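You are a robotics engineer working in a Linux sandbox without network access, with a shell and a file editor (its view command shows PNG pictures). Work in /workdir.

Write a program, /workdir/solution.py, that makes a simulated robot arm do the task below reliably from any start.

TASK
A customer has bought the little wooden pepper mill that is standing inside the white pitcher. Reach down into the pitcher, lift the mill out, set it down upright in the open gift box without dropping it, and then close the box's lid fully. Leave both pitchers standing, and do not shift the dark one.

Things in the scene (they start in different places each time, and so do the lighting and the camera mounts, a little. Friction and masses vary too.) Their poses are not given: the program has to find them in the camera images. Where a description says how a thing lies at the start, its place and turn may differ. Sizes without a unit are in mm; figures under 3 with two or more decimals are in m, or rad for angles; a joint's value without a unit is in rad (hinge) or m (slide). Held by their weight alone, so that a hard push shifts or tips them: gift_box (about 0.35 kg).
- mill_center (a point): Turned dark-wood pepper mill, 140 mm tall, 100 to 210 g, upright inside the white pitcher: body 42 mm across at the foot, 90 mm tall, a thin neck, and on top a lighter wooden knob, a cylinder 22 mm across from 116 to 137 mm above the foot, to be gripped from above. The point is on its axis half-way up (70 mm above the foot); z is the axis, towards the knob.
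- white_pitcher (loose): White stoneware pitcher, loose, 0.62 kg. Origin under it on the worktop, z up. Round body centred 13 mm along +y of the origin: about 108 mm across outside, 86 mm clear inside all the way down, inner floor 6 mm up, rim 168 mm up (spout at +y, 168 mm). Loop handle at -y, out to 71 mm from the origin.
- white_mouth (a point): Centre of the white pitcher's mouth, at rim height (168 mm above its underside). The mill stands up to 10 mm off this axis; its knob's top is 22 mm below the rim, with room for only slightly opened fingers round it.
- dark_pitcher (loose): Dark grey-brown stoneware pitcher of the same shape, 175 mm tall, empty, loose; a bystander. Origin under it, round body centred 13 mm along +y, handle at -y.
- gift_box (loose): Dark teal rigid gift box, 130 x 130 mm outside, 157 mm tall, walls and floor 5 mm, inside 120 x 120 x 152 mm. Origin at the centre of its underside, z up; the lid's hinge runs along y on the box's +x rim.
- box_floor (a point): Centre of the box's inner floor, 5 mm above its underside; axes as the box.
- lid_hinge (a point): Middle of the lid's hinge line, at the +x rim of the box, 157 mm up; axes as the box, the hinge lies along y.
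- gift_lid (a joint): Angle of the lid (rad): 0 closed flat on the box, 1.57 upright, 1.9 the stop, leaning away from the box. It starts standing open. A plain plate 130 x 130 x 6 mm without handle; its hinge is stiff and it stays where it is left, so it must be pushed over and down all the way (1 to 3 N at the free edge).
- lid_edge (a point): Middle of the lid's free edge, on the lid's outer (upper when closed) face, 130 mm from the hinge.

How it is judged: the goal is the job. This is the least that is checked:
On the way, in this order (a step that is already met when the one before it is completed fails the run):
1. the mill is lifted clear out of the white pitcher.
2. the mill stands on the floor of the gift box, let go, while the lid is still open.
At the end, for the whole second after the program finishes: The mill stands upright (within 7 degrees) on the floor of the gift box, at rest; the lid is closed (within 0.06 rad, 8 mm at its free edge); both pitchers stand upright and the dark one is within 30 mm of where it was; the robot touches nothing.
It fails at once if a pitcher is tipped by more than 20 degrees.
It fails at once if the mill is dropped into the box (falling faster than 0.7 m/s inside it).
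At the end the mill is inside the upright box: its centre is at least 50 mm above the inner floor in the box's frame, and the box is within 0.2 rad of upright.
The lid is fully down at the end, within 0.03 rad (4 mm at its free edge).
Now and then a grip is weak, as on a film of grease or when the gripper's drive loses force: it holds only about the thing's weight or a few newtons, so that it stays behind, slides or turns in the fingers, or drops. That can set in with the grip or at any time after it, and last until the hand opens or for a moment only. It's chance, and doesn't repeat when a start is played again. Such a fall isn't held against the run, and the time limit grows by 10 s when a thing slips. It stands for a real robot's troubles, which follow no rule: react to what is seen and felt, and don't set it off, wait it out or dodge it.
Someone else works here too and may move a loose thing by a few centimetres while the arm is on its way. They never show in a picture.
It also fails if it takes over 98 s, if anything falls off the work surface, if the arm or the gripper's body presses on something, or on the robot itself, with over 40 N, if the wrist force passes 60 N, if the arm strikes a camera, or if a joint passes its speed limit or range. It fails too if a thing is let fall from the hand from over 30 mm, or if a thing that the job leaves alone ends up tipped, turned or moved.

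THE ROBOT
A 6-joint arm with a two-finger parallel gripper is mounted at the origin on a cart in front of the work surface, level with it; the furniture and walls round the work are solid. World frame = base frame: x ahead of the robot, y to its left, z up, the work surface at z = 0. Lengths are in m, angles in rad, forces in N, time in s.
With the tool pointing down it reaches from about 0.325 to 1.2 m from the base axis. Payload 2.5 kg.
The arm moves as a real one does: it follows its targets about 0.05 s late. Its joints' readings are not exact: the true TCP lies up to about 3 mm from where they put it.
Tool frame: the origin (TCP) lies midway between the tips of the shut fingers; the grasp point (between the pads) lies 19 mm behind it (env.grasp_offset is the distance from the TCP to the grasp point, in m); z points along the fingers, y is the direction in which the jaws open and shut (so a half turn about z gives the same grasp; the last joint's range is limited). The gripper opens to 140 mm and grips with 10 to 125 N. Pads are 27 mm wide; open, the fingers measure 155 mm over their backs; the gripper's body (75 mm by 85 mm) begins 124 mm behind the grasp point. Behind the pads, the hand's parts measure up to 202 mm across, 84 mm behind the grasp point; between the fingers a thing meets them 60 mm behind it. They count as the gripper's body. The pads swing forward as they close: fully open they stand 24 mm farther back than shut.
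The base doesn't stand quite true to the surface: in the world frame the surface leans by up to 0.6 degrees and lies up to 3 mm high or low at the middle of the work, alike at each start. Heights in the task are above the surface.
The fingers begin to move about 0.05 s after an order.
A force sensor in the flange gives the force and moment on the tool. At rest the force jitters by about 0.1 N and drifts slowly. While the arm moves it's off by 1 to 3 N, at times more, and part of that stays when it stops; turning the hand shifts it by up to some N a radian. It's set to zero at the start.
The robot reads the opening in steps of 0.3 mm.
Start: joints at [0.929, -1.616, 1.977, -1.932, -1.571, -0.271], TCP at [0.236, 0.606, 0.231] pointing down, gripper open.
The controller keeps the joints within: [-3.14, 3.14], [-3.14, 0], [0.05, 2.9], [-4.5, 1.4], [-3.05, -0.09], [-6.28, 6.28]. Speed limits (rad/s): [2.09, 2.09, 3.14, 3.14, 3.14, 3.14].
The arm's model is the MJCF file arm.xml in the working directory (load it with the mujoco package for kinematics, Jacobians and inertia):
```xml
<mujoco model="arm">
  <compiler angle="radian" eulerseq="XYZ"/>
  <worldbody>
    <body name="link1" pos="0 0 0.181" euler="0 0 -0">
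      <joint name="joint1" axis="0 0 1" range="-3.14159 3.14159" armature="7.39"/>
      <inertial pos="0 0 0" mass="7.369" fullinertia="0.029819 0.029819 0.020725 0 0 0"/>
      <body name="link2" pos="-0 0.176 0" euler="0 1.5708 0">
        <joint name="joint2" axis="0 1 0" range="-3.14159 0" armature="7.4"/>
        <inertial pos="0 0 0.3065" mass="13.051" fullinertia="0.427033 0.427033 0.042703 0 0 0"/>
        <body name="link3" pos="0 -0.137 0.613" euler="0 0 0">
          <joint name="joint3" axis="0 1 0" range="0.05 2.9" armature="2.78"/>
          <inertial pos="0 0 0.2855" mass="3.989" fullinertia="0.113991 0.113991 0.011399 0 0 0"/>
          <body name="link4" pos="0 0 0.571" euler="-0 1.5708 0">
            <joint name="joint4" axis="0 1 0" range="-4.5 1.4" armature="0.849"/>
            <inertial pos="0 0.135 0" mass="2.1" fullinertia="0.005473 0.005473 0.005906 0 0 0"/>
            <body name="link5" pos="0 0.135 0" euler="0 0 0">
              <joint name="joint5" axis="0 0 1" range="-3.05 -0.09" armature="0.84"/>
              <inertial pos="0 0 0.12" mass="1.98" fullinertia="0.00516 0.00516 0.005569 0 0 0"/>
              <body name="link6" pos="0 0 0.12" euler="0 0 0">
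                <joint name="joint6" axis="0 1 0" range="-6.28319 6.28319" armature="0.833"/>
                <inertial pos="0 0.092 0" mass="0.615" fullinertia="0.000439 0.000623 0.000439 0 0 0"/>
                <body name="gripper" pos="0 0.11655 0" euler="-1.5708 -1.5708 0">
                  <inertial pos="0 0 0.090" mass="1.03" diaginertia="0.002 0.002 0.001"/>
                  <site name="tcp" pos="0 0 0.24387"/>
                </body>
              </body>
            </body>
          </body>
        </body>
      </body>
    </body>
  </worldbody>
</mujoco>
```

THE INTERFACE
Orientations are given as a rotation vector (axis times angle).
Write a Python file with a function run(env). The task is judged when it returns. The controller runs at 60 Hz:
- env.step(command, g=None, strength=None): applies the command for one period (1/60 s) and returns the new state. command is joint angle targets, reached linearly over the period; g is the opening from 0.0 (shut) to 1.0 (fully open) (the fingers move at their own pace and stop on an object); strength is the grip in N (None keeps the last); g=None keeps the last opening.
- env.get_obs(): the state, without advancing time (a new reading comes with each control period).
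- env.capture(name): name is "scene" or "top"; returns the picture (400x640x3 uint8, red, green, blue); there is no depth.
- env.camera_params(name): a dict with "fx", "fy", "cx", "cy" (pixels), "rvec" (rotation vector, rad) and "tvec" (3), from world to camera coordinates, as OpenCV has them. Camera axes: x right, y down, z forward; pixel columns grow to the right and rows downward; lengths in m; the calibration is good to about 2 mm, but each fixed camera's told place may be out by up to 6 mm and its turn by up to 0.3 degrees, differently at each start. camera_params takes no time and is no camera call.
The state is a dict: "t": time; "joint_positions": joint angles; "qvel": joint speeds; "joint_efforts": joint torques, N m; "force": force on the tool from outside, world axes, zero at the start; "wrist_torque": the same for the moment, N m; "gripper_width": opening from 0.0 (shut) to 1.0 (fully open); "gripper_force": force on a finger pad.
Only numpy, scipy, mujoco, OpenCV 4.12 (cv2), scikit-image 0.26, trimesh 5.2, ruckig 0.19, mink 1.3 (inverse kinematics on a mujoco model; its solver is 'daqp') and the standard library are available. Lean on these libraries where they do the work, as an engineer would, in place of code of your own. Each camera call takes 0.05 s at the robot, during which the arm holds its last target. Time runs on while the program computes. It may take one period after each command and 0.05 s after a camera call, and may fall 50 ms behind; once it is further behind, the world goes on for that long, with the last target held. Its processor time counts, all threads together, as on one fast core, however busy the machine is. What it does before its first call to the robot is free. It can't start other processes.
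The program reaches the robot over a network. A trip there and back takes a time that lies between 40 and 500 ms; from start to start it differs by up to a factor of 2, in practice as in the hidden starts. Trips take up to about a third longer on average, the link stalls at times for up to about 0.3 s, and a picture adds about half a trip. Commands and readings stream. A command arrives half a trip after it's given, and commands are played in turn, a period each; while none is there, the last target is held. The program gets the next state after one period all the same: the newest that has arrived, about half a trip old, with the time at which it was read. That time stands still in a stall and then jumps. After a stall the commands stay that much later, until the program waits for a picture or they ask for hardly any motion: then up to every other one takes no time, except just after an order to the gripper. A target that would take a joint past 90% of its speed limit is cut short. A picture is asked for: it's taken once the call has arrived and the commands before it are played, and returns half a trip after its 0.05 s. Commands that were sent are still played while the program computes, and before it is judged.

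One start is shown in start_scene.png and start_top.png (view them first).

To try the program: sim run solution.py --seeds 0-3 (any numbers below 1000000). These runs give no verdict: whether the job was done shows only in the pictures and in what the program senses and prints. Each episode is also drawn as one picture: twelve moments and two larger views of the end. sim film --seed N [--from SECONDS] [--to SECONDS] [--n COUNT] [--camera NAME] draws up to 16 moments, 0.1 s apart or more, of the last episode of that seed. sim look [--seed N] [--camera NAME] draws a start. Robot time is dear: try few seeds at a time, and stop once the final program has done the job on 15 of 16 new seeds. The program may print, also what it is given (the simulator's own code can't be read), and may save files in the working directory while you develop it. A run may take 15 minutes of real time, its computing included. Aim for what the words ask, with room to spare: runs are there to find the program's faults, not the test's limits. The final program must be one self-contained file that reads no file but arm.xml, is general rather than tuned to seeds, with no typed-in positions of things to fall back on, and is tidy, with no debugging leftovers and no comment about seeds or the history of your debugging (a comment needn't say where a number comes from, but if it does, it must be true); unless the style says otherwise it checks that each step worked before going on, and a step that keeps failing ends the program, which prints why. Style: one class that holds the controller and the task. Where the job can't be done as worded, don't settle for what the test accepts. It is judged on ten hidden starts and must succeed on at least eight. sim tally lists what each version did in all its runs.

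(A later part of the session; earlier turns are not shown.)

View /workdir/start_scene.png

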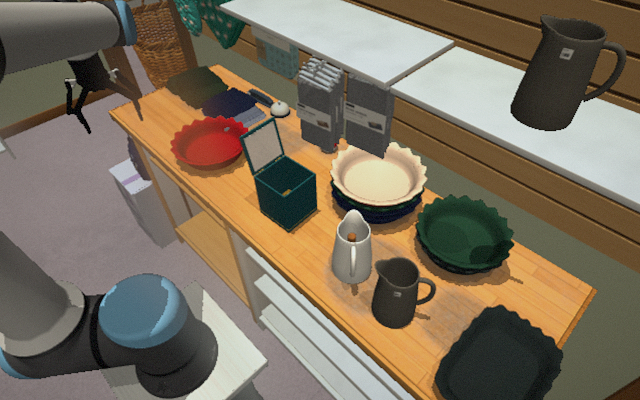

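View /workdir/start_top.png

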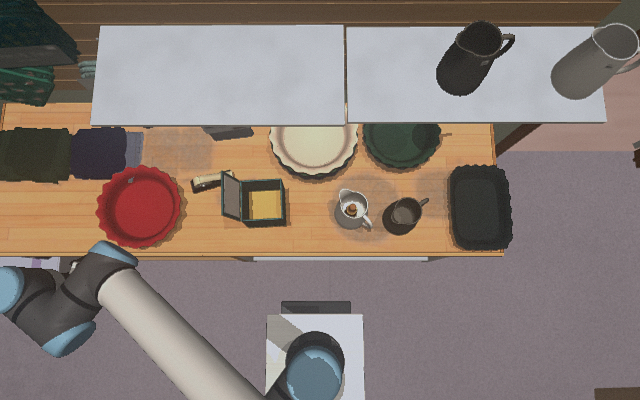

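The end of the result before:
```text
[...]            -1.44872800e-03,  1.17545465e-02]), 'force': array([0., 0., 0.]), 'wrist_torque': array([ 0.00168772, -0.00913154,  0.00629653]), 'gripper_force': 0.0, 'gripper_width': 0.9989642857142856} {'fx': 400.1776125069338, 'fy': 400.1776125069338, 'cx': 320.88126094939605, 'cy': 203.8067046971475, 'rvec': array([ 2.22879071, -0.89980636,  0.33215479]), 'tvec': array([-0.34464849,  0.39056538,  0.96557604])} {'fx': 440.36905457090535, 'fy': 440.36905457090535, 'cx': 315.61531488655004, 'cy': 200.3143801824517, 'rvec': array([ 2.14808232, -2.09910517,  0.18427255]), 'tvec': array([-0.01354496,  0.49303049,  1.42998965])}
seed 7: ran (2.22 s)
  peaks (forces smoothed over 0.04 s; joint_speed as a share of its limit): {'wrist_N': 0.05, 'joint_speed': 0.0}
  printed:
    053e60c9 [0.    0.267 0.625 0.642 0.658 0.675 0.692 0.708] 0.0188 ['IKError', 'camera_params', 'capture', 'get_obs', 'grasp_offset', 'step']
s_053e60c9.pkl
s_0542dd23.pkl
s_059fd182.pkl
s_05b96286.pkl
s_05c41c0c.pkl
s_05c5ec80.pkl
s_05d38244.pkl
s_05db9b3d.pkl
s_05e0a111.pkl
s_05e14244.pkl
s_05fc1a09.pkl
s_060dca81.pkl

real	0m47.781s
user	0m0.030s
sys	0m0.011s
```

```bash
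cd /workdir; cat > dev/common.py <<'E'
import numpy as np, cv2, pickle, glob, os
def load(pat='data/s_*.pkl'):
    return [pickle.load(open(f,'rb')) for f in sorted(glob.glob(pat),key=os.path.getmtime)]
def proj(p,X):
    R=cv2.Rodrigues(np.array(p['rvec']))[0]; c=np.asarray(X)@R.T+p['tvec']
    return np.stack([c[...,0]/c[...,2]*p['fx']+p['cx'],c[...,1]/c[...,2]*p['fy']+p['cy']],-1)
def ray(p,uv):
    R=cv2.Rodrigues(np.array(p['rvec']))[0]; C=-R.T@p['tvec']
    d=R.T@np.array([(uv[0]-p['cx'])/p['fx'],(uv[1]-p['cy'])/p['fy'],1]); return C,d/np.linalg.norm(d)
def back(p,uv,z):
    C,d=ray(p,uv); return C+d*(z-C[2])/d[2]
def tri(d,a,b):
    A=0;B=0
    for p,uv in((d['scene_p'],a),(d['top_p'],b)):
        C,v=ray(p,uv); M=np.eye(3)-np.outer(v,v); A=A+M;B=B+M@C
    return np.linalg.solve(A,B)
def mont(t,n,f):
    while len(t)%n: t.append(np.zeros_like(t[0]))
    cv2.imwrite(f,np.vstack([np.hstack(t[i:i+n]) for i in range(0,len(t),n)])[...,::-1])
E
python -c "
import sys; sys.path.insert(0,'dev')
from common import *
D=load()
for d in D[:3]: print(ray(d['scene_p'],(320,200)),ray(d['top_p'],(320,200)))
d=D[0]
print('shelf joint',tri(d,(388,86),(346,123)))
print('edge',back(d['top_p'],(320,256),0))
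mont([cv2.resize(d['top'][130:280,170:470],None,fx=2,fy=2,interpolation=cv2.INTER_CUBIC) for d in D],3,'m_top.png')
mont([cv2.resize(d[c],None,fx=2.5,fy=2.5,interpolation=cv2.INTER_CUBIC) for c in ('scene','top')],1,'m_big.png')
"
```

View /workdir/m_top.png

View /workdir/m_big.png

```text
(array([-0.01226825, -0.54839066,  0.94706732]), array([ 0.46014891,  0.53658618, -0.70734592])) (array([ 0.24602825, -0.00343857,  1.49134551]), array([ 0.17130016, -0.00289012, -0.98521465]))
(array([-0.01726226, -0.55971042,  0.9342021 ]), array([ 0.46163298,  0.529235  , -0.71190259])) (array([0.24457109, 0.01528716, 1.47213668]), array([ 0.18861629, -0.00752714, -0.98202201]))
(array([-0.00106938, -0.54133718,  0.93681848]), array([ 0.47380604,  0.52705931, -0.70549013])) (array([0.24431018, 0.00461633, 1.46760809]), array([ 0.16427591, -0.01230059, -0.98633773]))
shelf joint [ 0.58841153 -0.06577459  0.52770827]
edge [ 0.31418485 -0.00512421  0.        ]
```

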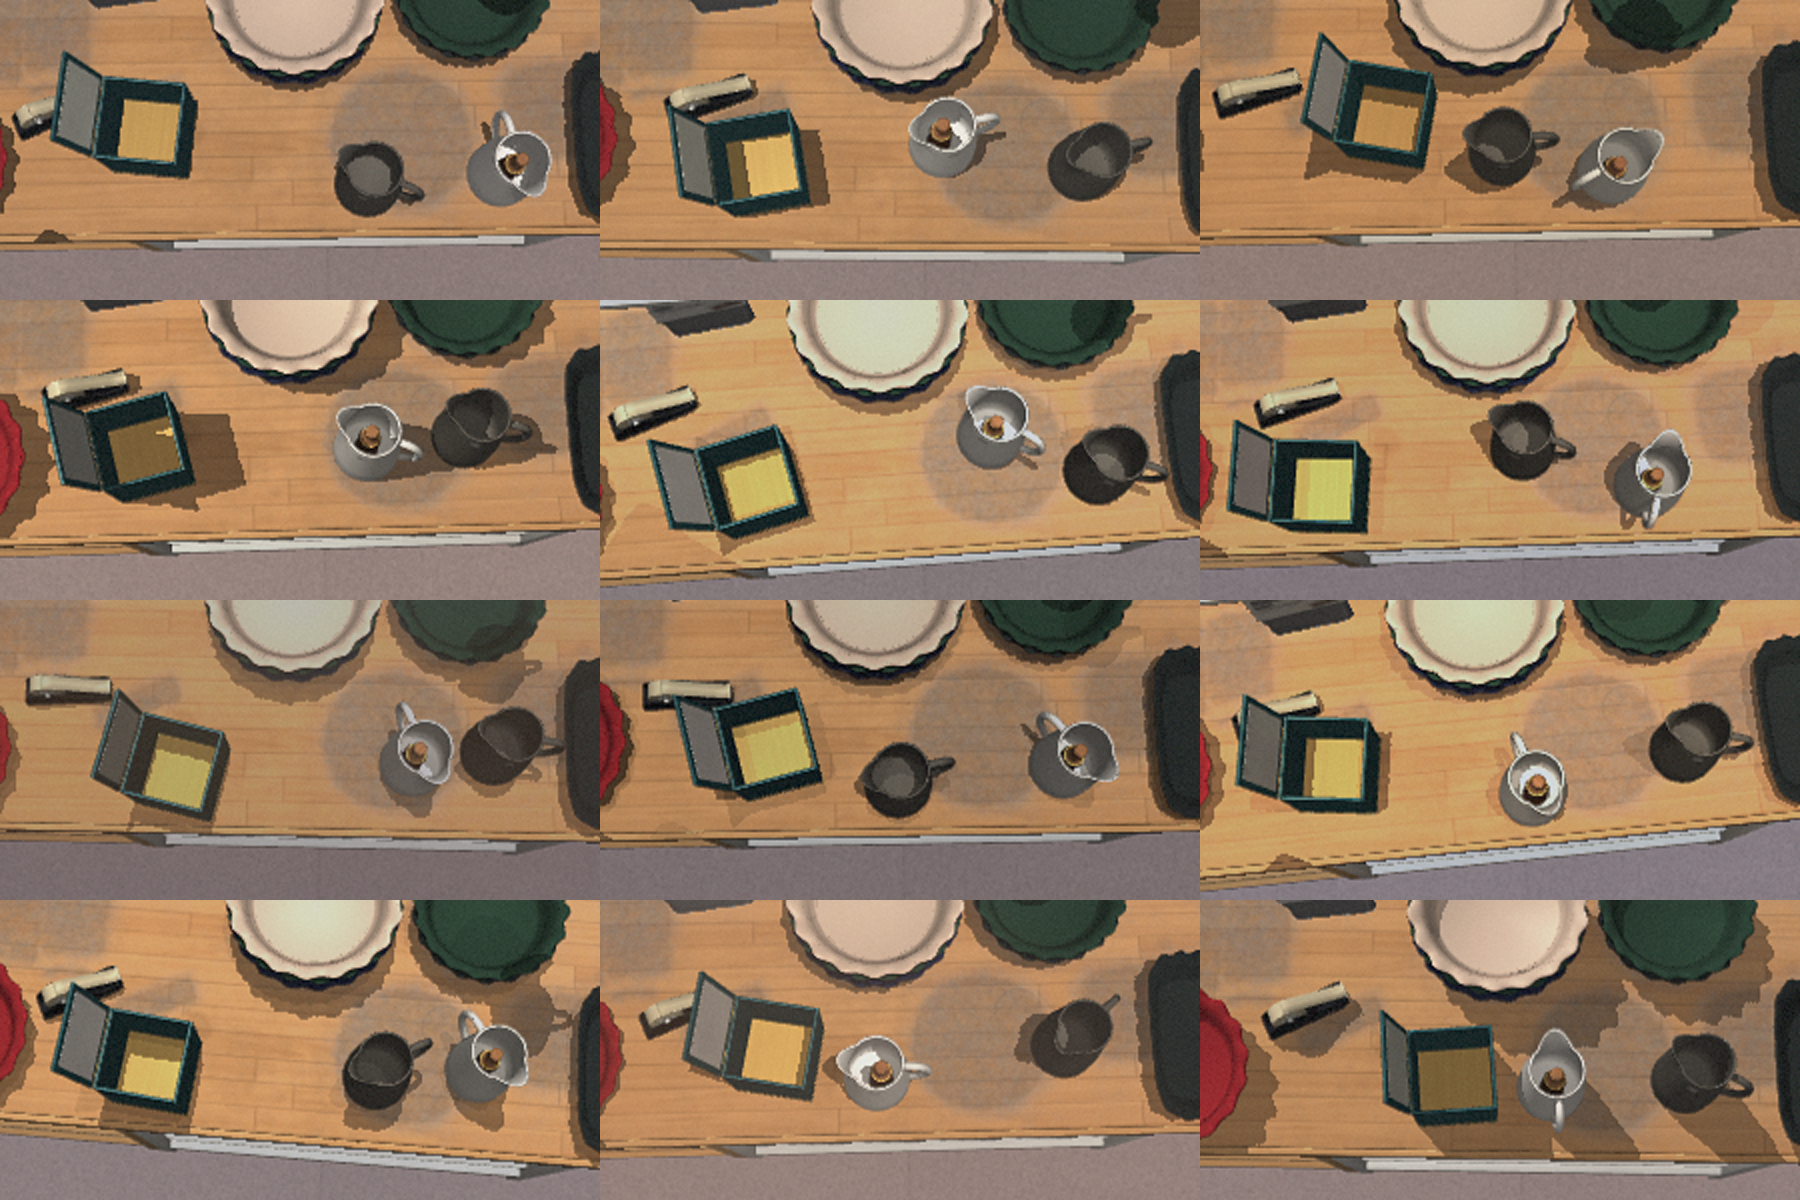

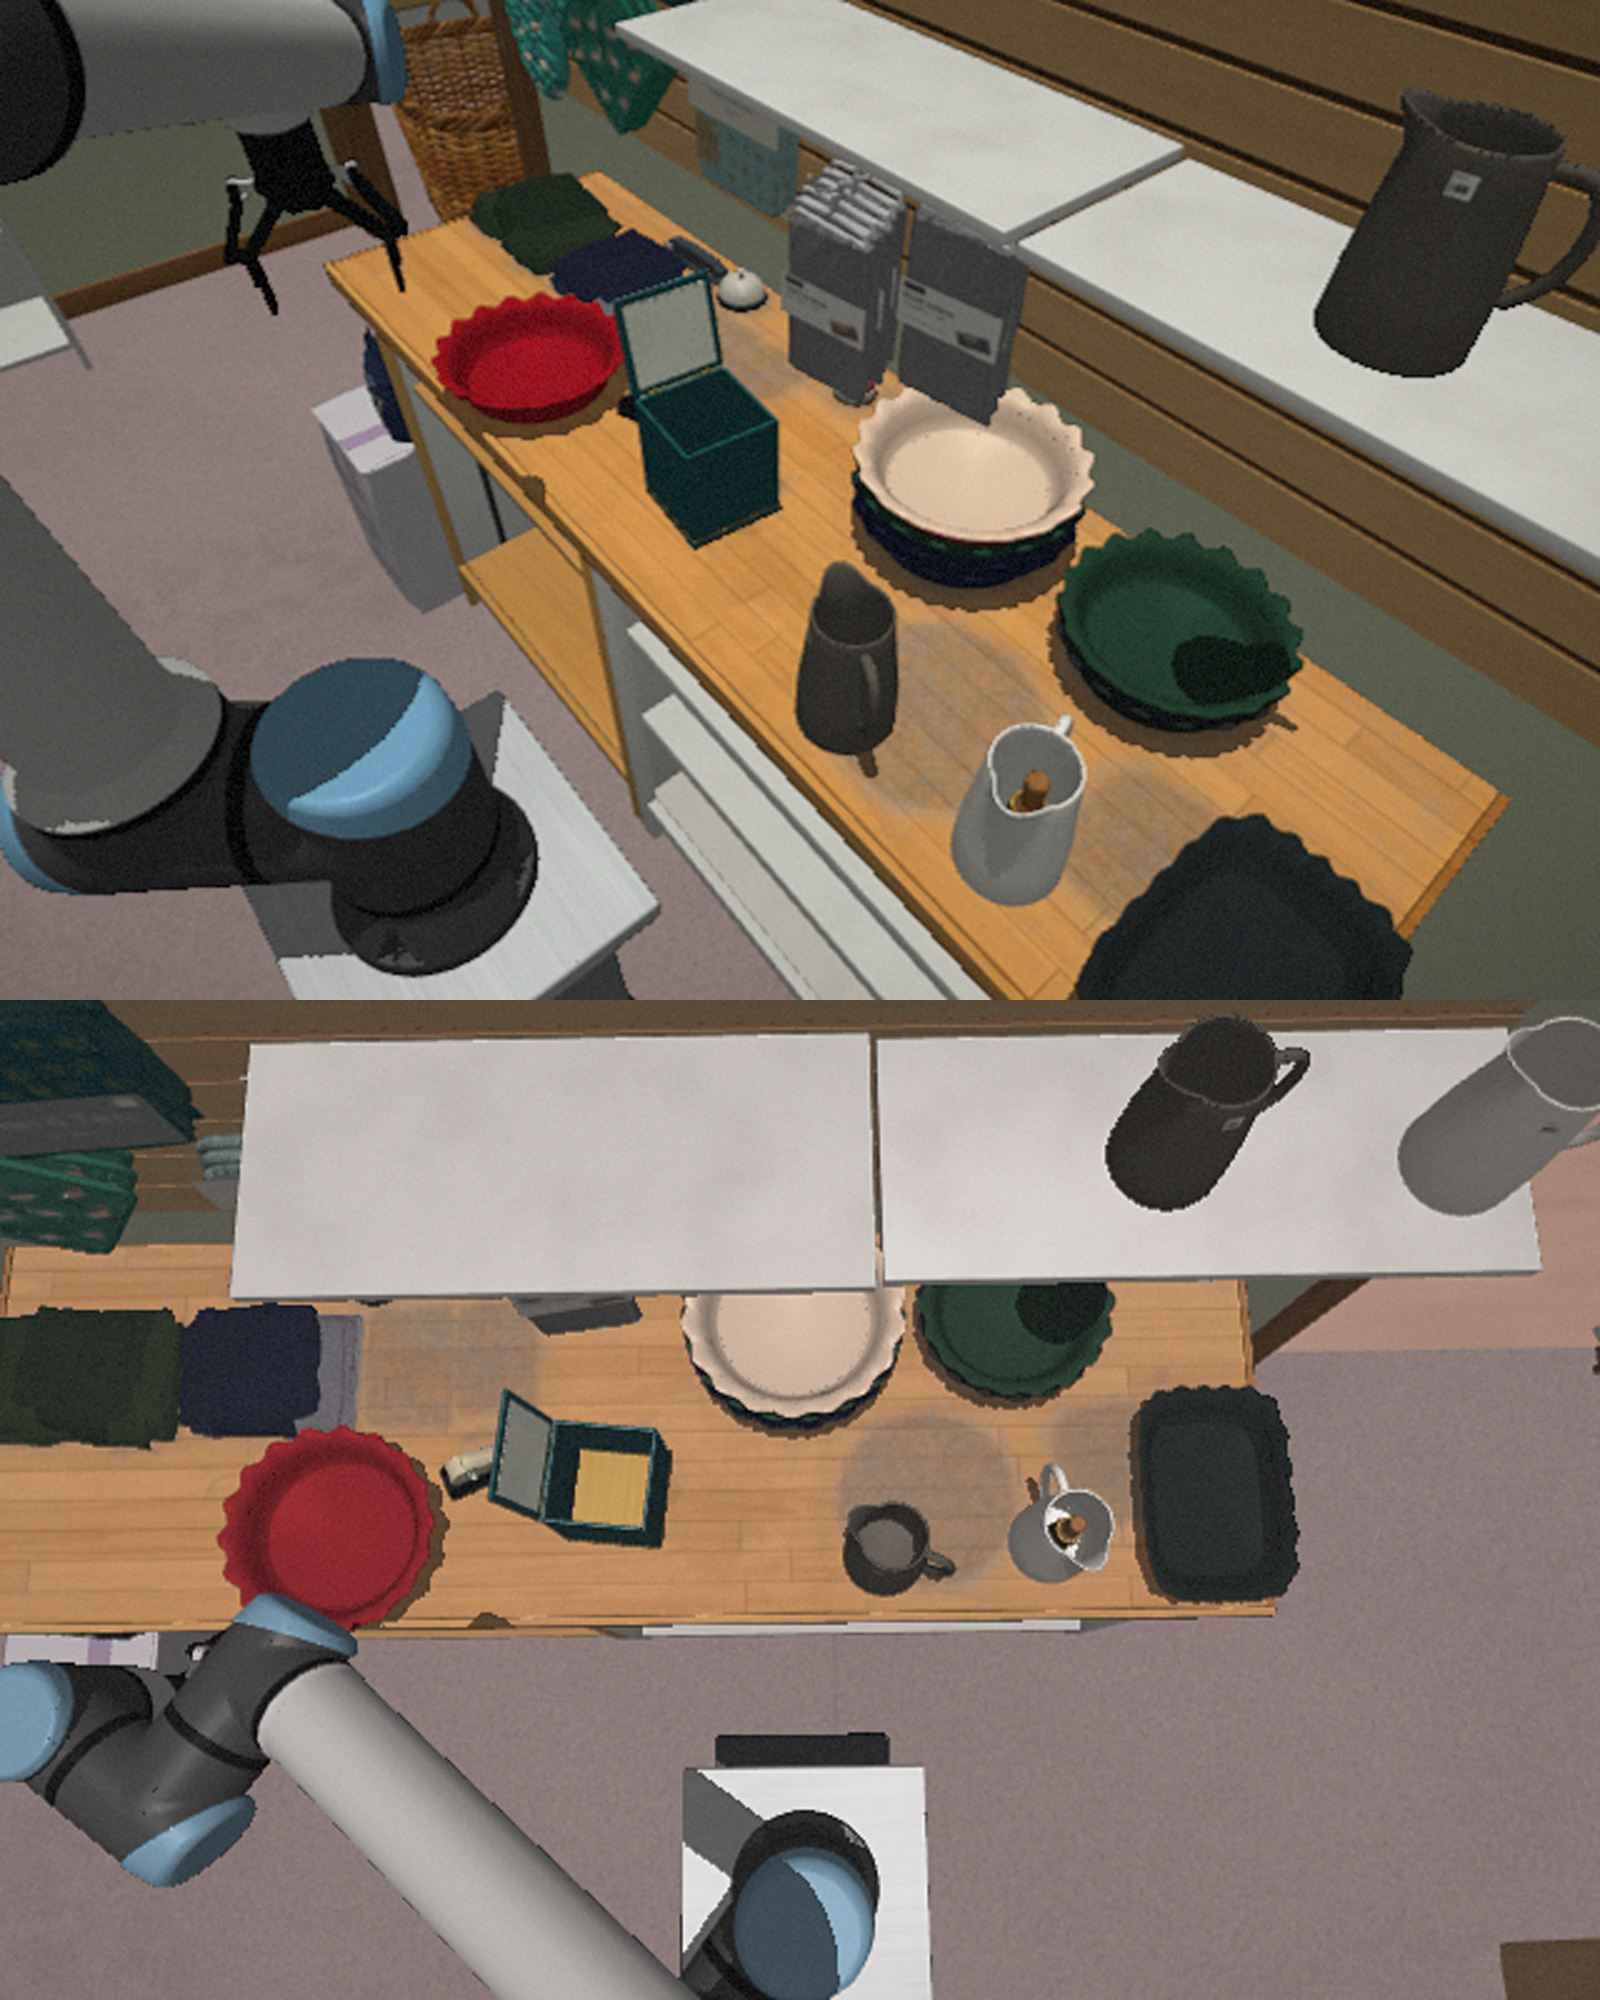

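```bash
cd /workdir; cat > dev/z.py <<'E'
from common import *
D=load()
K=[(520,160),(942,126),(1620,160),(372,432),(996,422),(1656,472),(418,750),(1080,750),(1538,782),(492,1055),(882,1068),(1555,1072)]
B=[(140,122),(752,155),(1383,110),(135,442),(745,472),(1315,480),(173,762),(765,735),(1325,758),(143,1055),(770,1038),(1450,1068)]
a=[];b=[]
def crop(im,uv,r,s): return cv2.resize(cv2.getRectSubPix(im,(2*r+1,2*r+1),tuple(np.round(uv).astype(float))),(s,s),interpolation=cv2.INTER_NEAREST)
for d,k,bb in zip(D,K,B):
    f=lambda k:(k[0]%600/2+170,k[1]%300/2+130)
    X=back(d['top_p'],f(k),.146);Y=back(d['top_p'],f(bb),.157);print(X.round(3),Y.round(3))
    a+=[crop(d[c],proj(d[c+'_p'],X),24,294) for c in('top','scene')]
    b+=[crop(d['scene'],proj(d['scene_p'],Y),66,399)]
mont(a,6,'m_a.png');mont(b,4,'m_b.png')
d=D[0]
for n,s,t in [('shelf',(1008,235),(876,285)),('shelfL',(617,22),(232,295)),('shelfback',(1183,150),(869,34)),('corner',(1508,797),(1248,225))]: print(n,tri(d,np.array(s)/2.5,np.array(t)/2.5))
E
python dev/z.py
```

View /workdir/m_a.png

View /workdir/m_b.png

```text
[ 0.444 -0.346  0.146] [0.51  0.24  0.157]
[ 0.521 -0.059  0.146] [0.474 0.23  0.157]
[ 0.43  -0.193  0.146] [0.512 0.165 0.157]
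[ 0.492 -0.12   0.146] [0.486 0.249 0.157]
[ 0.518 -0.166  0.146] [0.468 0.219 0.157]
[ 0.43  -0.25   0.146] [0.436 0.276 0.157]
[ 0.464 -0.2    0.146] [0.435 0.178 0.157]
[ 0.457 -0.304  0.146] [0.484 0.173 0.157]
[ 0.42  -0.07   0.146] [0.488 0.252 0.157]
[ 0.493 -0.29   0.146] [0.448 0.248 0.157]
[0.44  0.001 0.146] [0.49  0.173 0.157]
[ 0.45  -0.089  0.146] [0.452 0.07  0.157]
shelf [ 0.62155549 -0.07999329  0.50268987]
shelfL [0.619188   0.52631887 0.507844  ]
shelfback [ 0.88108985 -0.07881527  0.50004788]
corner [ 0.88305506 -0.63986811  0.01656615]
```

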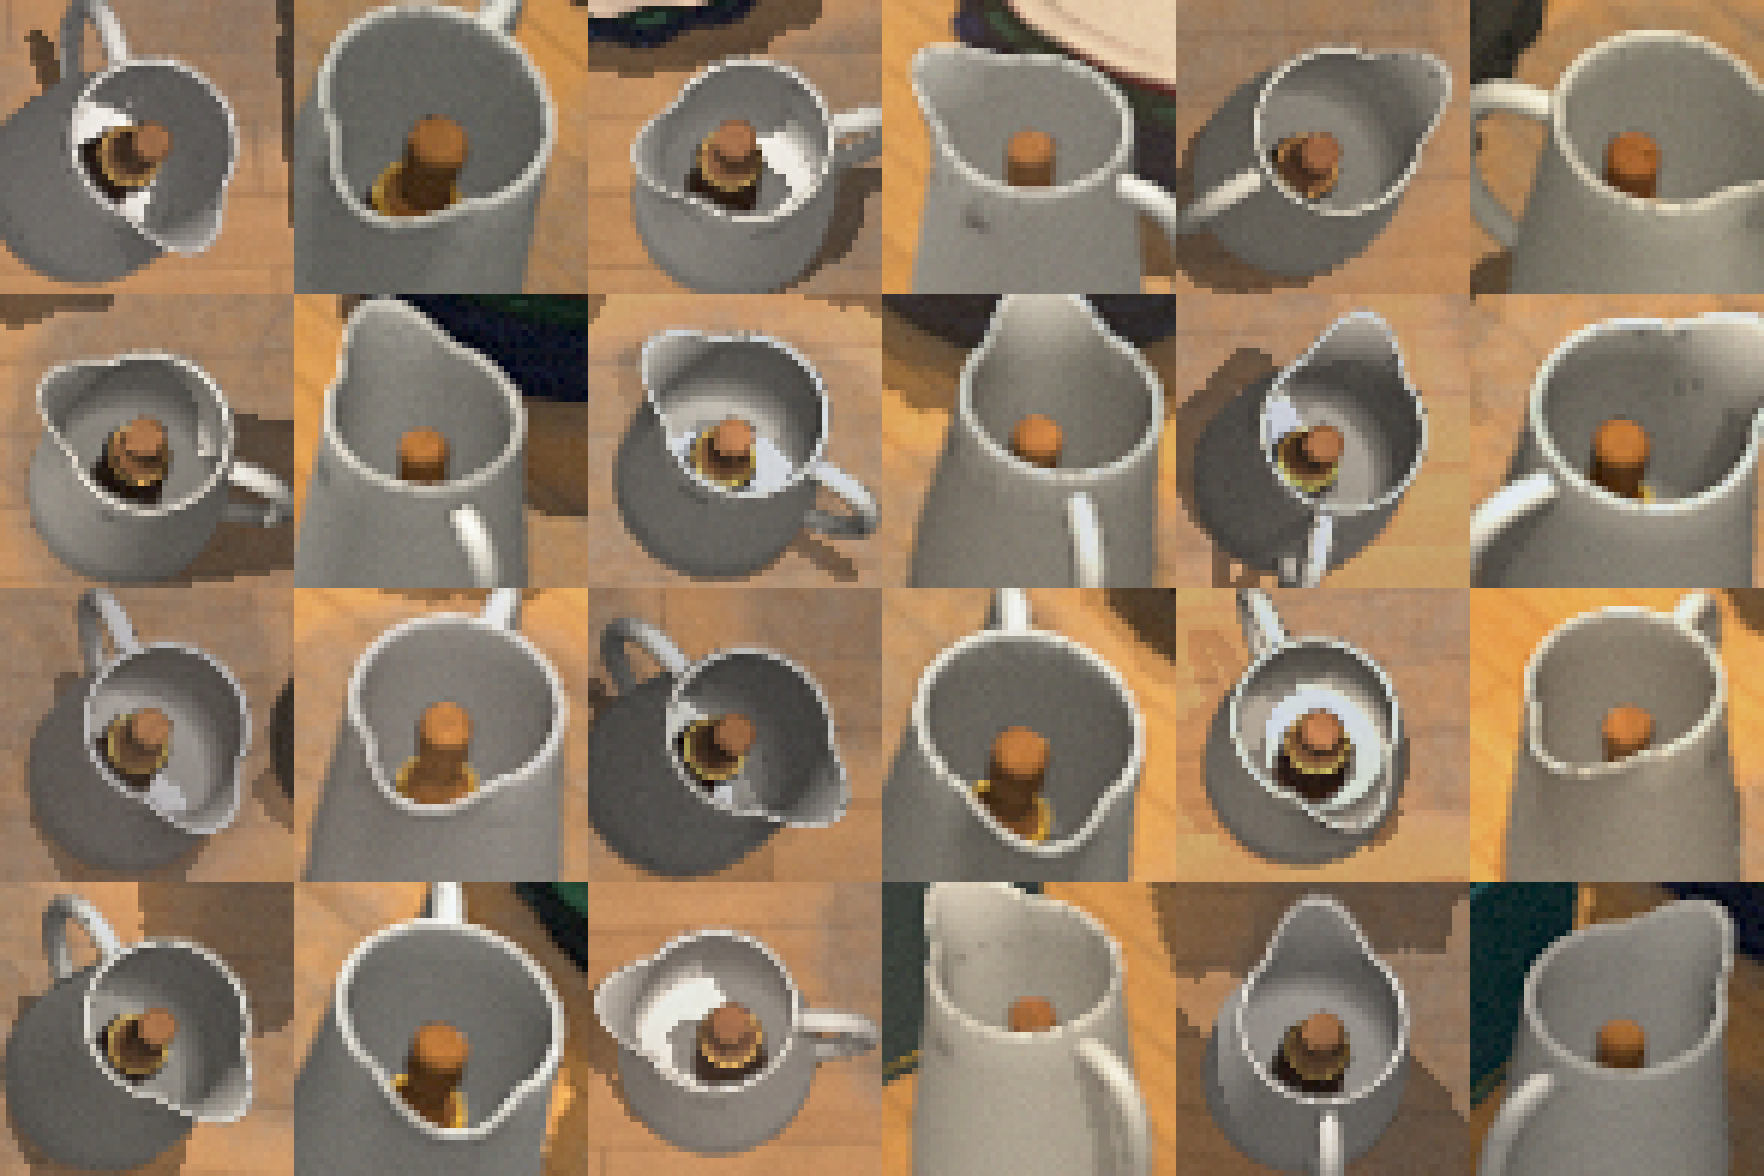

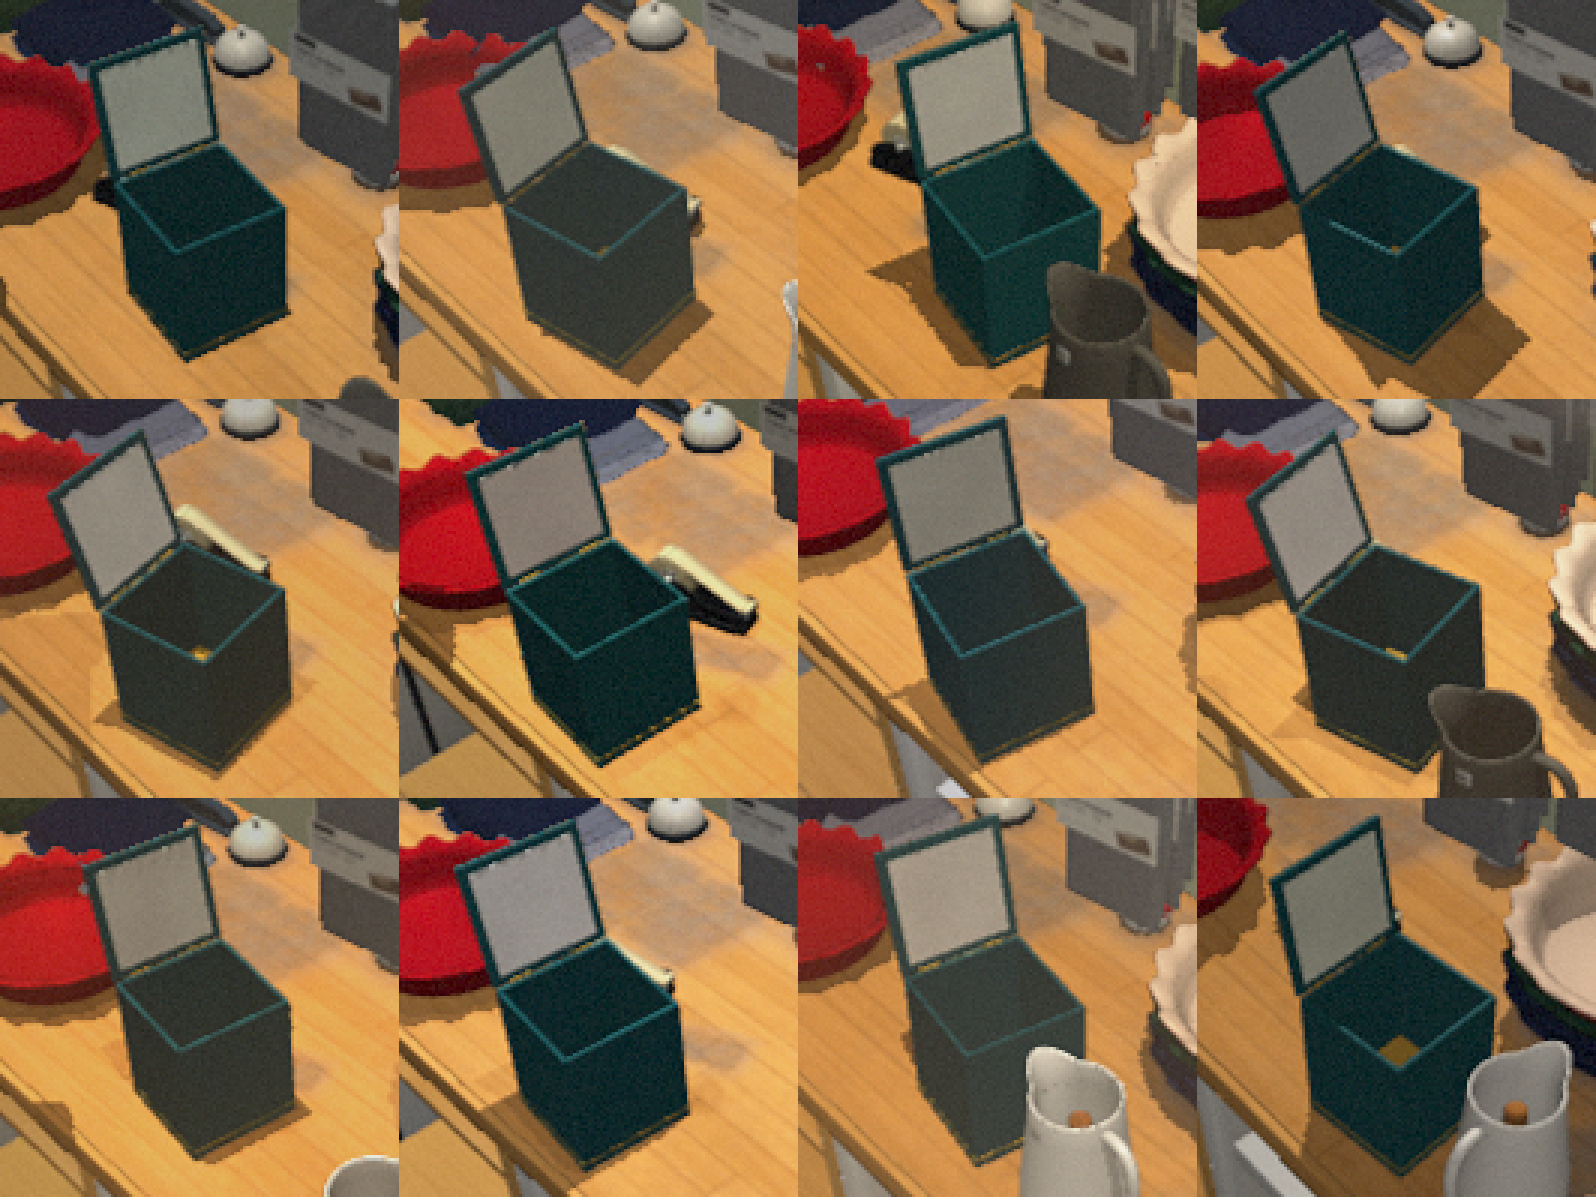

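```bash
cd /workdir; cat > dev/arm.py <<'E'
import numpy as np, mujoco, mink, ruckig, pickle, time
from scipy.spatial.transform import Rotation
DT=1/60
def down(yaw):
    y=np.array([np.cos(yaw),np.sin(yaw),0]); z=np.array([0,0,-1.]); return np.column_stack([np.cross(y,z),y,z])
class Arm:
    def __init__(s,env):
        s.model=mujoco.MjModel.from_xml_path('arm.xml'); s.cfg=mink.Configuration(s.model)
        s.task=mink.FrameTask('tcp','site',1.0,0.3); s.env=env
        s.obs=env.get_obs(); s.q=np.array(s.obs['joint_positions']); s.p,s.R=s.fk(s.q); s.log=[]
    def fk(s,q):
        s.cfg.update(q); T=s.cfg.get_transform_frame_to_world('tcp','site'); return T.translation().copy(),T.rotation().as_matrix()
    def ik(s,p,R,q):
        s.cfg.update(q); s.task.set_target(mink.SE3.from_rotation_and_translation(mink.SO3.from_matrix(R),p))
        for _ in range(30):
            if np.linalg.norm(s.task.compute_error(s.cfg))<1e-6: break
            s.cfg.integrate_inplace(mink.solve_ik(s.cfg,[s.task],1.0,'daqp',1e-8),1.0)
        return s.cfg.q
    def tick(s,**k):
        s.obs=s.env.step(s.q,**k); s.log.append((dict(s.obs),s.p.copy()))
    def hold(s,t,**k):
        for i in range(int(t*60)): s.tick(**k); k={}
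    def move(s,p,R=None,v=.3,stop=None):
        p=np.array(p,float);p0,R0=s.p,s.R; R=R0 if R is None else R
        w=Rotation.from_matrix(R@R0.T).as_rotvec(); L=max(np.linalg.norm(p-p0),.25*np.linalg.norm(w),1e-6)
        i=ruckig.InputParameter(1); i.current_position=[0];i.target_position=[L];i.max_velocity=[v];i.max_acceleration=[.8];i.max_jerk=[5]
        tr=ruckig.Trajectory(1); ruckig.Ruckig(1).calculate(i,tr)
        for t in np.arange(DT,tr.duration+DT,DT):
            u=tr.at_time(min(t,tr.duration))[0][0]/L
            s.p=p0+u*(p-p0); s.R=Rotation.from_rotvec(u*w).as_matrix()@R0; s.q=s.ik(s.p,s.R,s.q); s.tick()
            if stop and stop(): return True
E
cat dev/arm.py > dev/p1.py; cat >> dev/p1.py <<'E'
def run(env):
    a=Arm(env); S=[]
    def snap():
        a.hold(.4); d={}
        for c in('scene','top'): d[c]=env.capture(c); d[c+'_p']=env.camera_params(c)
        a.tick(); d['p']=a.p;d['R']=a.R;d['obs']=a.obs;S.append(d); print(a.obs['t'],a.p,a.fk(a.obs['joint_positions'])[0]-a.p,a.obs['force'],a.obs['gripper_width'])
    print(a.R)
    a.hold(.1,g=40/140)
    a.move([.25,.58,.38]); a.move([.44,.24,.38],down(2.4)); a.move([.49,.24,.34]);snap()
    a.move([.44,-.3,.38]); a.move([.30,-.40,.56],down(2.0));snap()
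    a.hold(.1,g=0,strength=20);a.move(a.p,down(2.0+1.57));snap()
    a.move([.444,-.346,.3],down(2.0));a.move([.444,-.346,.185],v=.15);snap()
    a.move(a.p,down(2.8));snap()
    a.move([.444,-.346,.38]);a.move([.45,.07,.38],down(0+3.14));a.move([.45,.07,.012],v=.2);a.hold(.6)
    f=a.obs['force'][2]; a.move([.45,.07,-.01],v=.004,stop=lambda:a.obs['force'][2]-f>1.5);a.hold(.6);a.move([.45,.07,.05],v=.1)
    pickle.dump((S,a.log),open('data/p1.pkl','wb'))
E
sim run dev/p1.py --seeds 0; cat > dev/z.py <<'E'
from common import *
S,L=pickle.load(open('data/p1.pkl','rb'))
def crop(im,uv,r,s): return cv2.resize(cv2.getRectSubPix(im,(2*r+1,2*r+1),tuple(np.round(uv).astype(float))),(s,s),interpolation=cv2.INTER_CUBIC)
t=[crop(d['scene'],proj(d['scene_p'],d['p']+[0,0,z]),r,600) for d,r,z in zip(S,(120,130,130,50,50),(0,.08,.08,0,0))]+[crop(S[0]['top'],(300,200),150,600)]
mont(t,3,'m_a.png')
for o,p in L[-150:-30:3]: print(round(o['t'],2),p[2].round(4),o['force'].round(2))
E
python dev/z.py
```

View /workdir/m_a.png

```text
seed 0: stopped at 28.61 s: the force at the wrist passed 60 N (28.61 s)
  peaks (forces smoothed over 0.04 s; joint_speed as a share of its limit): {'wrist_N': 61.17, 'joint_speed': 0.49}
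  printed:
    [[ 3.62323235e-01  9.32052505e-01 -1.76081420e-05]
     [ 9.32052505e-01 -3.62323236e-01 -3.58148944e-05]
     [-3.97612011e-05 -3.43514445e-06 -9.99999999e-01]]
    5.6333 [0.49 0.24 0.34] [-3.05557959e-06  1.01236742e-05 -1.58176034e-05] [-4.11861554 -9.10837238  0.04098427] 0.28645
    10.3 [ 0.3  -0.4   0.56] [-1.09583656e-05 -3.62172261e-06 -7.06853957e-06] [-4.94849048 -7.90105199 -0.31018257] 0.28645
    13.2 [ 0.3  -0.4   0.56] [1.25290493e-02 4.66888781e-03 9.17568908e-06] [ 1.09866959 -8.9363377   0.15128922] 0.0
    17.125 [ 0.444 -0.346  0.185] [ 2.59735011e-06 -1.90709726e-05  3.86976988e-06] [-5.16882735 -7.71214105  0.32029827] 0.0
    19.2833 [ 0.444 -0.346  0.185] [ 7.30620276e-07 -1.17676935e-05  3.21144159e-05] [-1.94104833 -9.98403371  0.47176038] 0.0
seed 0 drawn, picture: /workdir/pics/film_13_0.png
1 run
Traceback (most recent call last):
  File "/workdir/dev/z.py", line 2, in <module>
    S,L=pickle.load(open('data/p1.pkl','rb'))
                    ~~~~^^^^^^^^^^^^^^^^^^^^
FileNotFoundError: [Errno 2] No such file or directory: 'data/p1.pkl'
```

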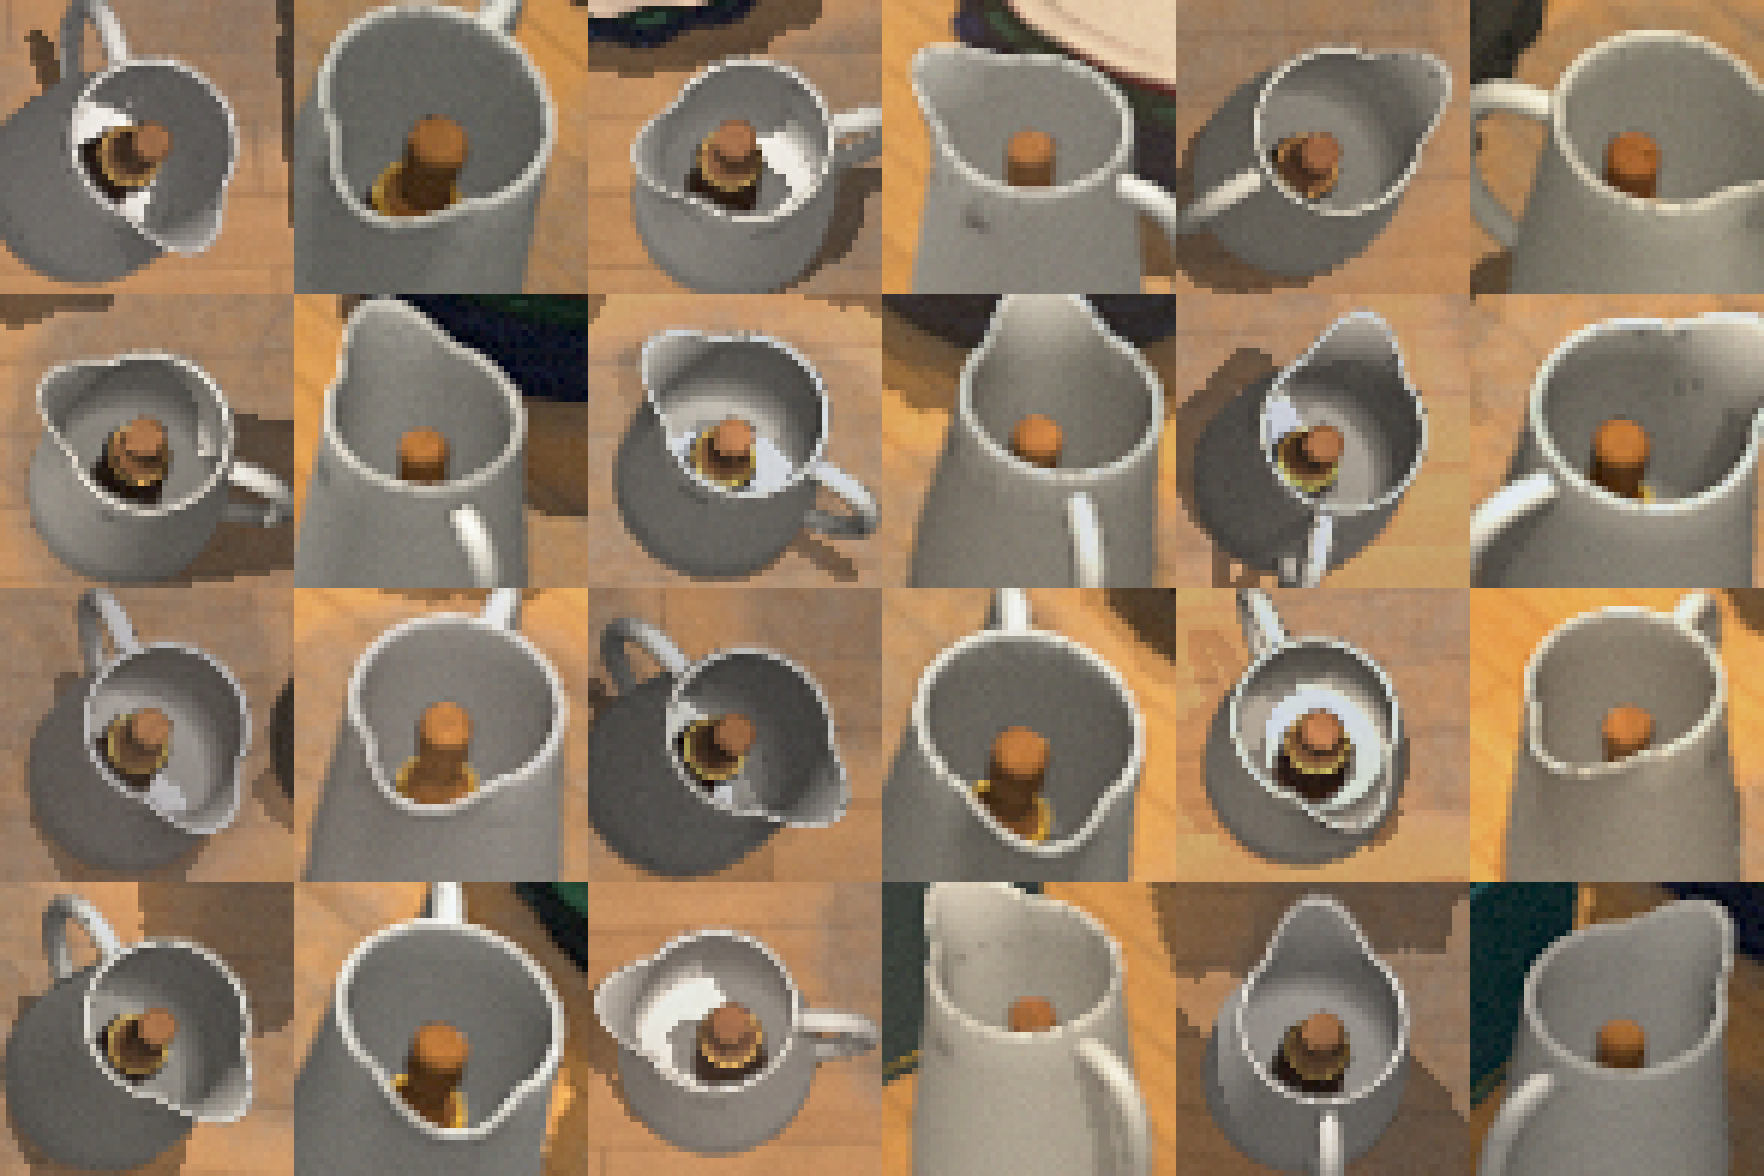

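View /workdir/pics/film_13_0.png

```bash
cd /workdir; cat > dev/fake.py <<'E'
import numpy as np,time,sys
sys.path.insert(0,'dev')
import p1
class Env:
    q=np.array([0.929, -1.616, 1.977, -1.932, -1.571, -0.271]);t=0
    def get_obs(s): return dict(t=s.t,joint_positions=s.q,force=np.zeros(3),gripper_width=0)
    def step(s,q,**k): s.q=q;s.t+=1/60;return s.get_obs()
    def capture(s,c): s.t+=.23
    def camera_params(s,c): return None
mv=p1.Arm.move
def m(s,*a,**k):
    t=time.process_time();t0=s.env.t;mv(s,*a,**k);print('  ',round(s.env.t,2),s.p,s.q.round(2),'ms/step',(time.process_time()-t)/(s.env.t-t0)/60*1e3)
p1.Arm.move=m
p1.run(Env())
E
python dev/fake.py; rm data/p1.pkl
```

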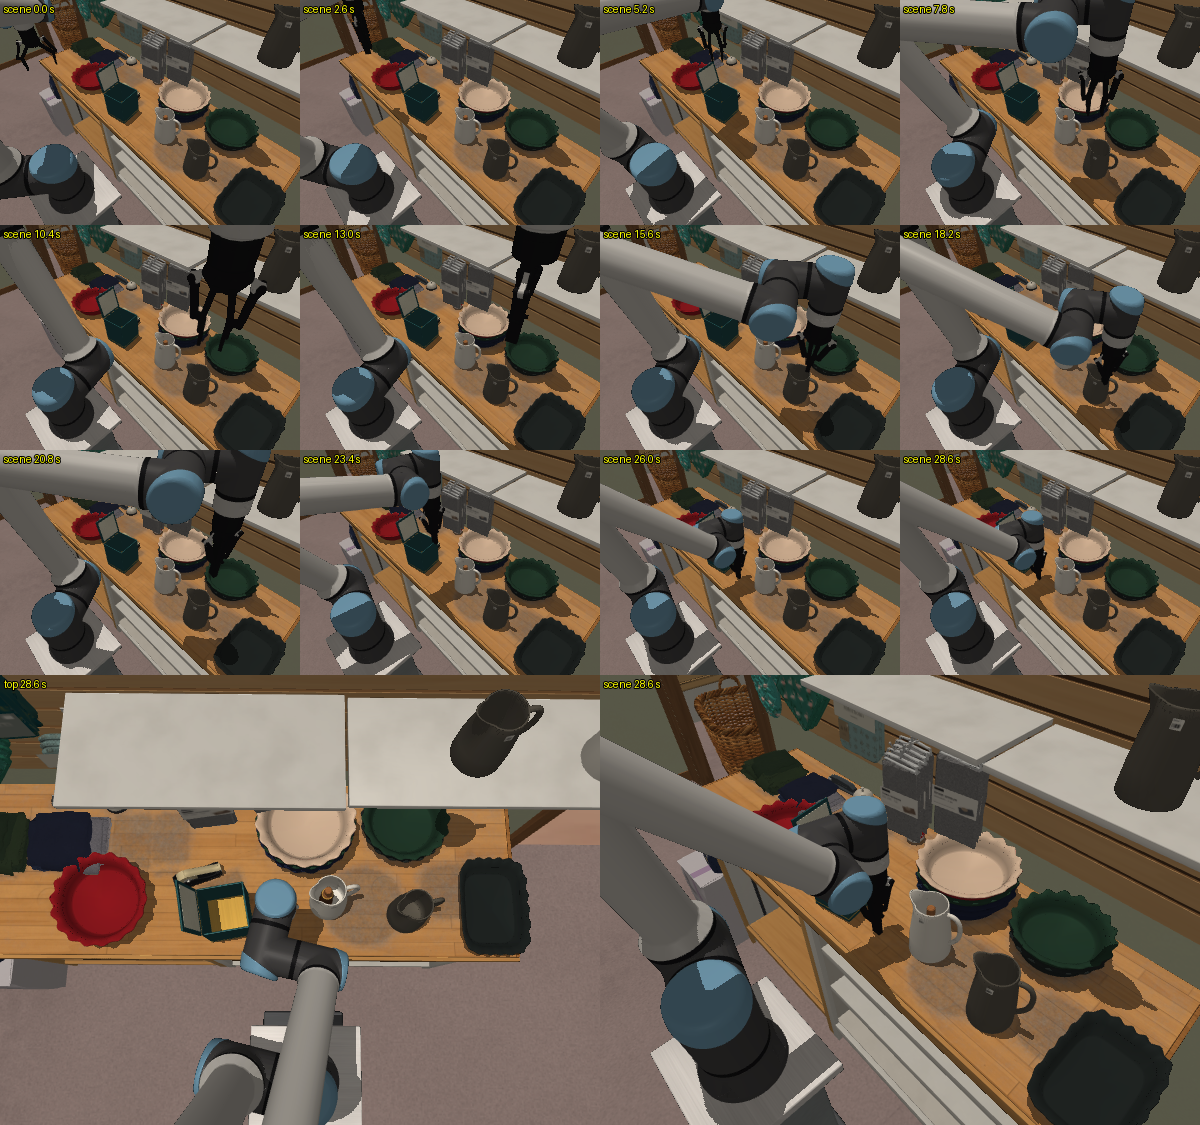

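```text
[[ 3.62354331e-01  9.32040374e-01  2.84098380e-04]
 [ 9.32040407e-01 -3.62354354e-01  3.40050480e-05]
 [ 1.34638363e-04  2.52469293e-04 -9.99999959e-01]]
   1.15 [0.25 0.58 0.38] [ 0.88 -1.7   1.79 -1.66 -1.57 -0.32] ms/step 0.5594400317460324
   4.0 [0.44 0.24 0.38] [ 0.14 -1.94  1.96 -1.59 -1.57 -3.83] ms/step 0.5482473976608203
   4.75 [0.49 0.24 0.34] [ 0.13 -1.85  1.97 -1.69 -1.57 -3.84] ms/step 0.4685228666666678
5.6266666666666545 [0.49 0.24 0.34] [-3.38973294e-12 -1.49916191e-12 -3.57064378e-12] [0. 0. 0.] 0
   7.98 [ 0.44 -0.3   0.38] [-0.93 -1.88  1.92 -1.61 -1.57 -4.9 ] ms/step 0.5407974609929092
   9.34 [ 0.3  -0.4   0.56] [-1.28 -1.9   1.62 -1.29 -1.57 -4.85] ms/step 0.5098570487804625
10.220000000000068 [ 0.3  -0.4   0.56] [-4.04343226e-13  2.56283883e-12 -1.28075328e-12] [0. 0. 0.] 0
   12.17 [ 0.3  -0.4   0.56] [-1.21 -1.88  1.61 -1.29 -1.62 -6.28] ms/step 1.7910625135134257
13.046666666666853 [ 0.3  -0.4   0.56] [ 1.25364144e-02  4.67573506e-03 -2.22044605e-16] [0. 0. 0.] 0
   14.9 [ 0.444 -0.346  0.3  ] [-0.98 -1.81  2.01 -1.78 -1.57 -4.55] ms/step 1.793171774774685
   16.01 [ 0.444 -0.346  0.185] [-0.98 -1.74  2.17 -2.   -1.57 -4.55] ms/step 0.5100932238805711
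16.89000000000031 [ 0.444 -0.346  0.185] [-3.47261109e-12  5.12950793e-12  1.93953187e-12] [0. 0. 0.] 0
   18.11 [ 0.444 -0.346  0.185] [-0.98 -1.74  2.17 -2.   -1.57 -5.35] ms/step 0.321379835616458
18.98333333333355 [ 0.444 -0.346  0.185] [ 3.17912363e-13  2.14328555e-13 -3.05311332e-16] [0. 0. 0.] 0
   20.18 [ 0.444 -0.346  0.38 ] [-0.98 -1.83  1.89 -1.63 -1.57 -5.35] ms/step 0.5288027222222514
   22.12 [0.45 0.07 0.38] [-0.24 -2.03  2.01 -1.55 -1.57 -4.95] ms/step 0.5309430517241669
   24.37 [0.45  0.07  0.012] [-0.24 -1.72  2.53 -2.38 -1.57 -4.95] ms/step 0.5222704962963267
   30.53 [ 0.45  0.07 -0.01] [-0.24 -1.67  2.55 -2.45 -1.57 -4.95] ms/step 0.33973176946109646
   32.02 [0.45 0.07 0.05] [-0.24 -1.79  2.49 -2.27 -1.57 -4.95] ms/step 0.44225424528304197
```

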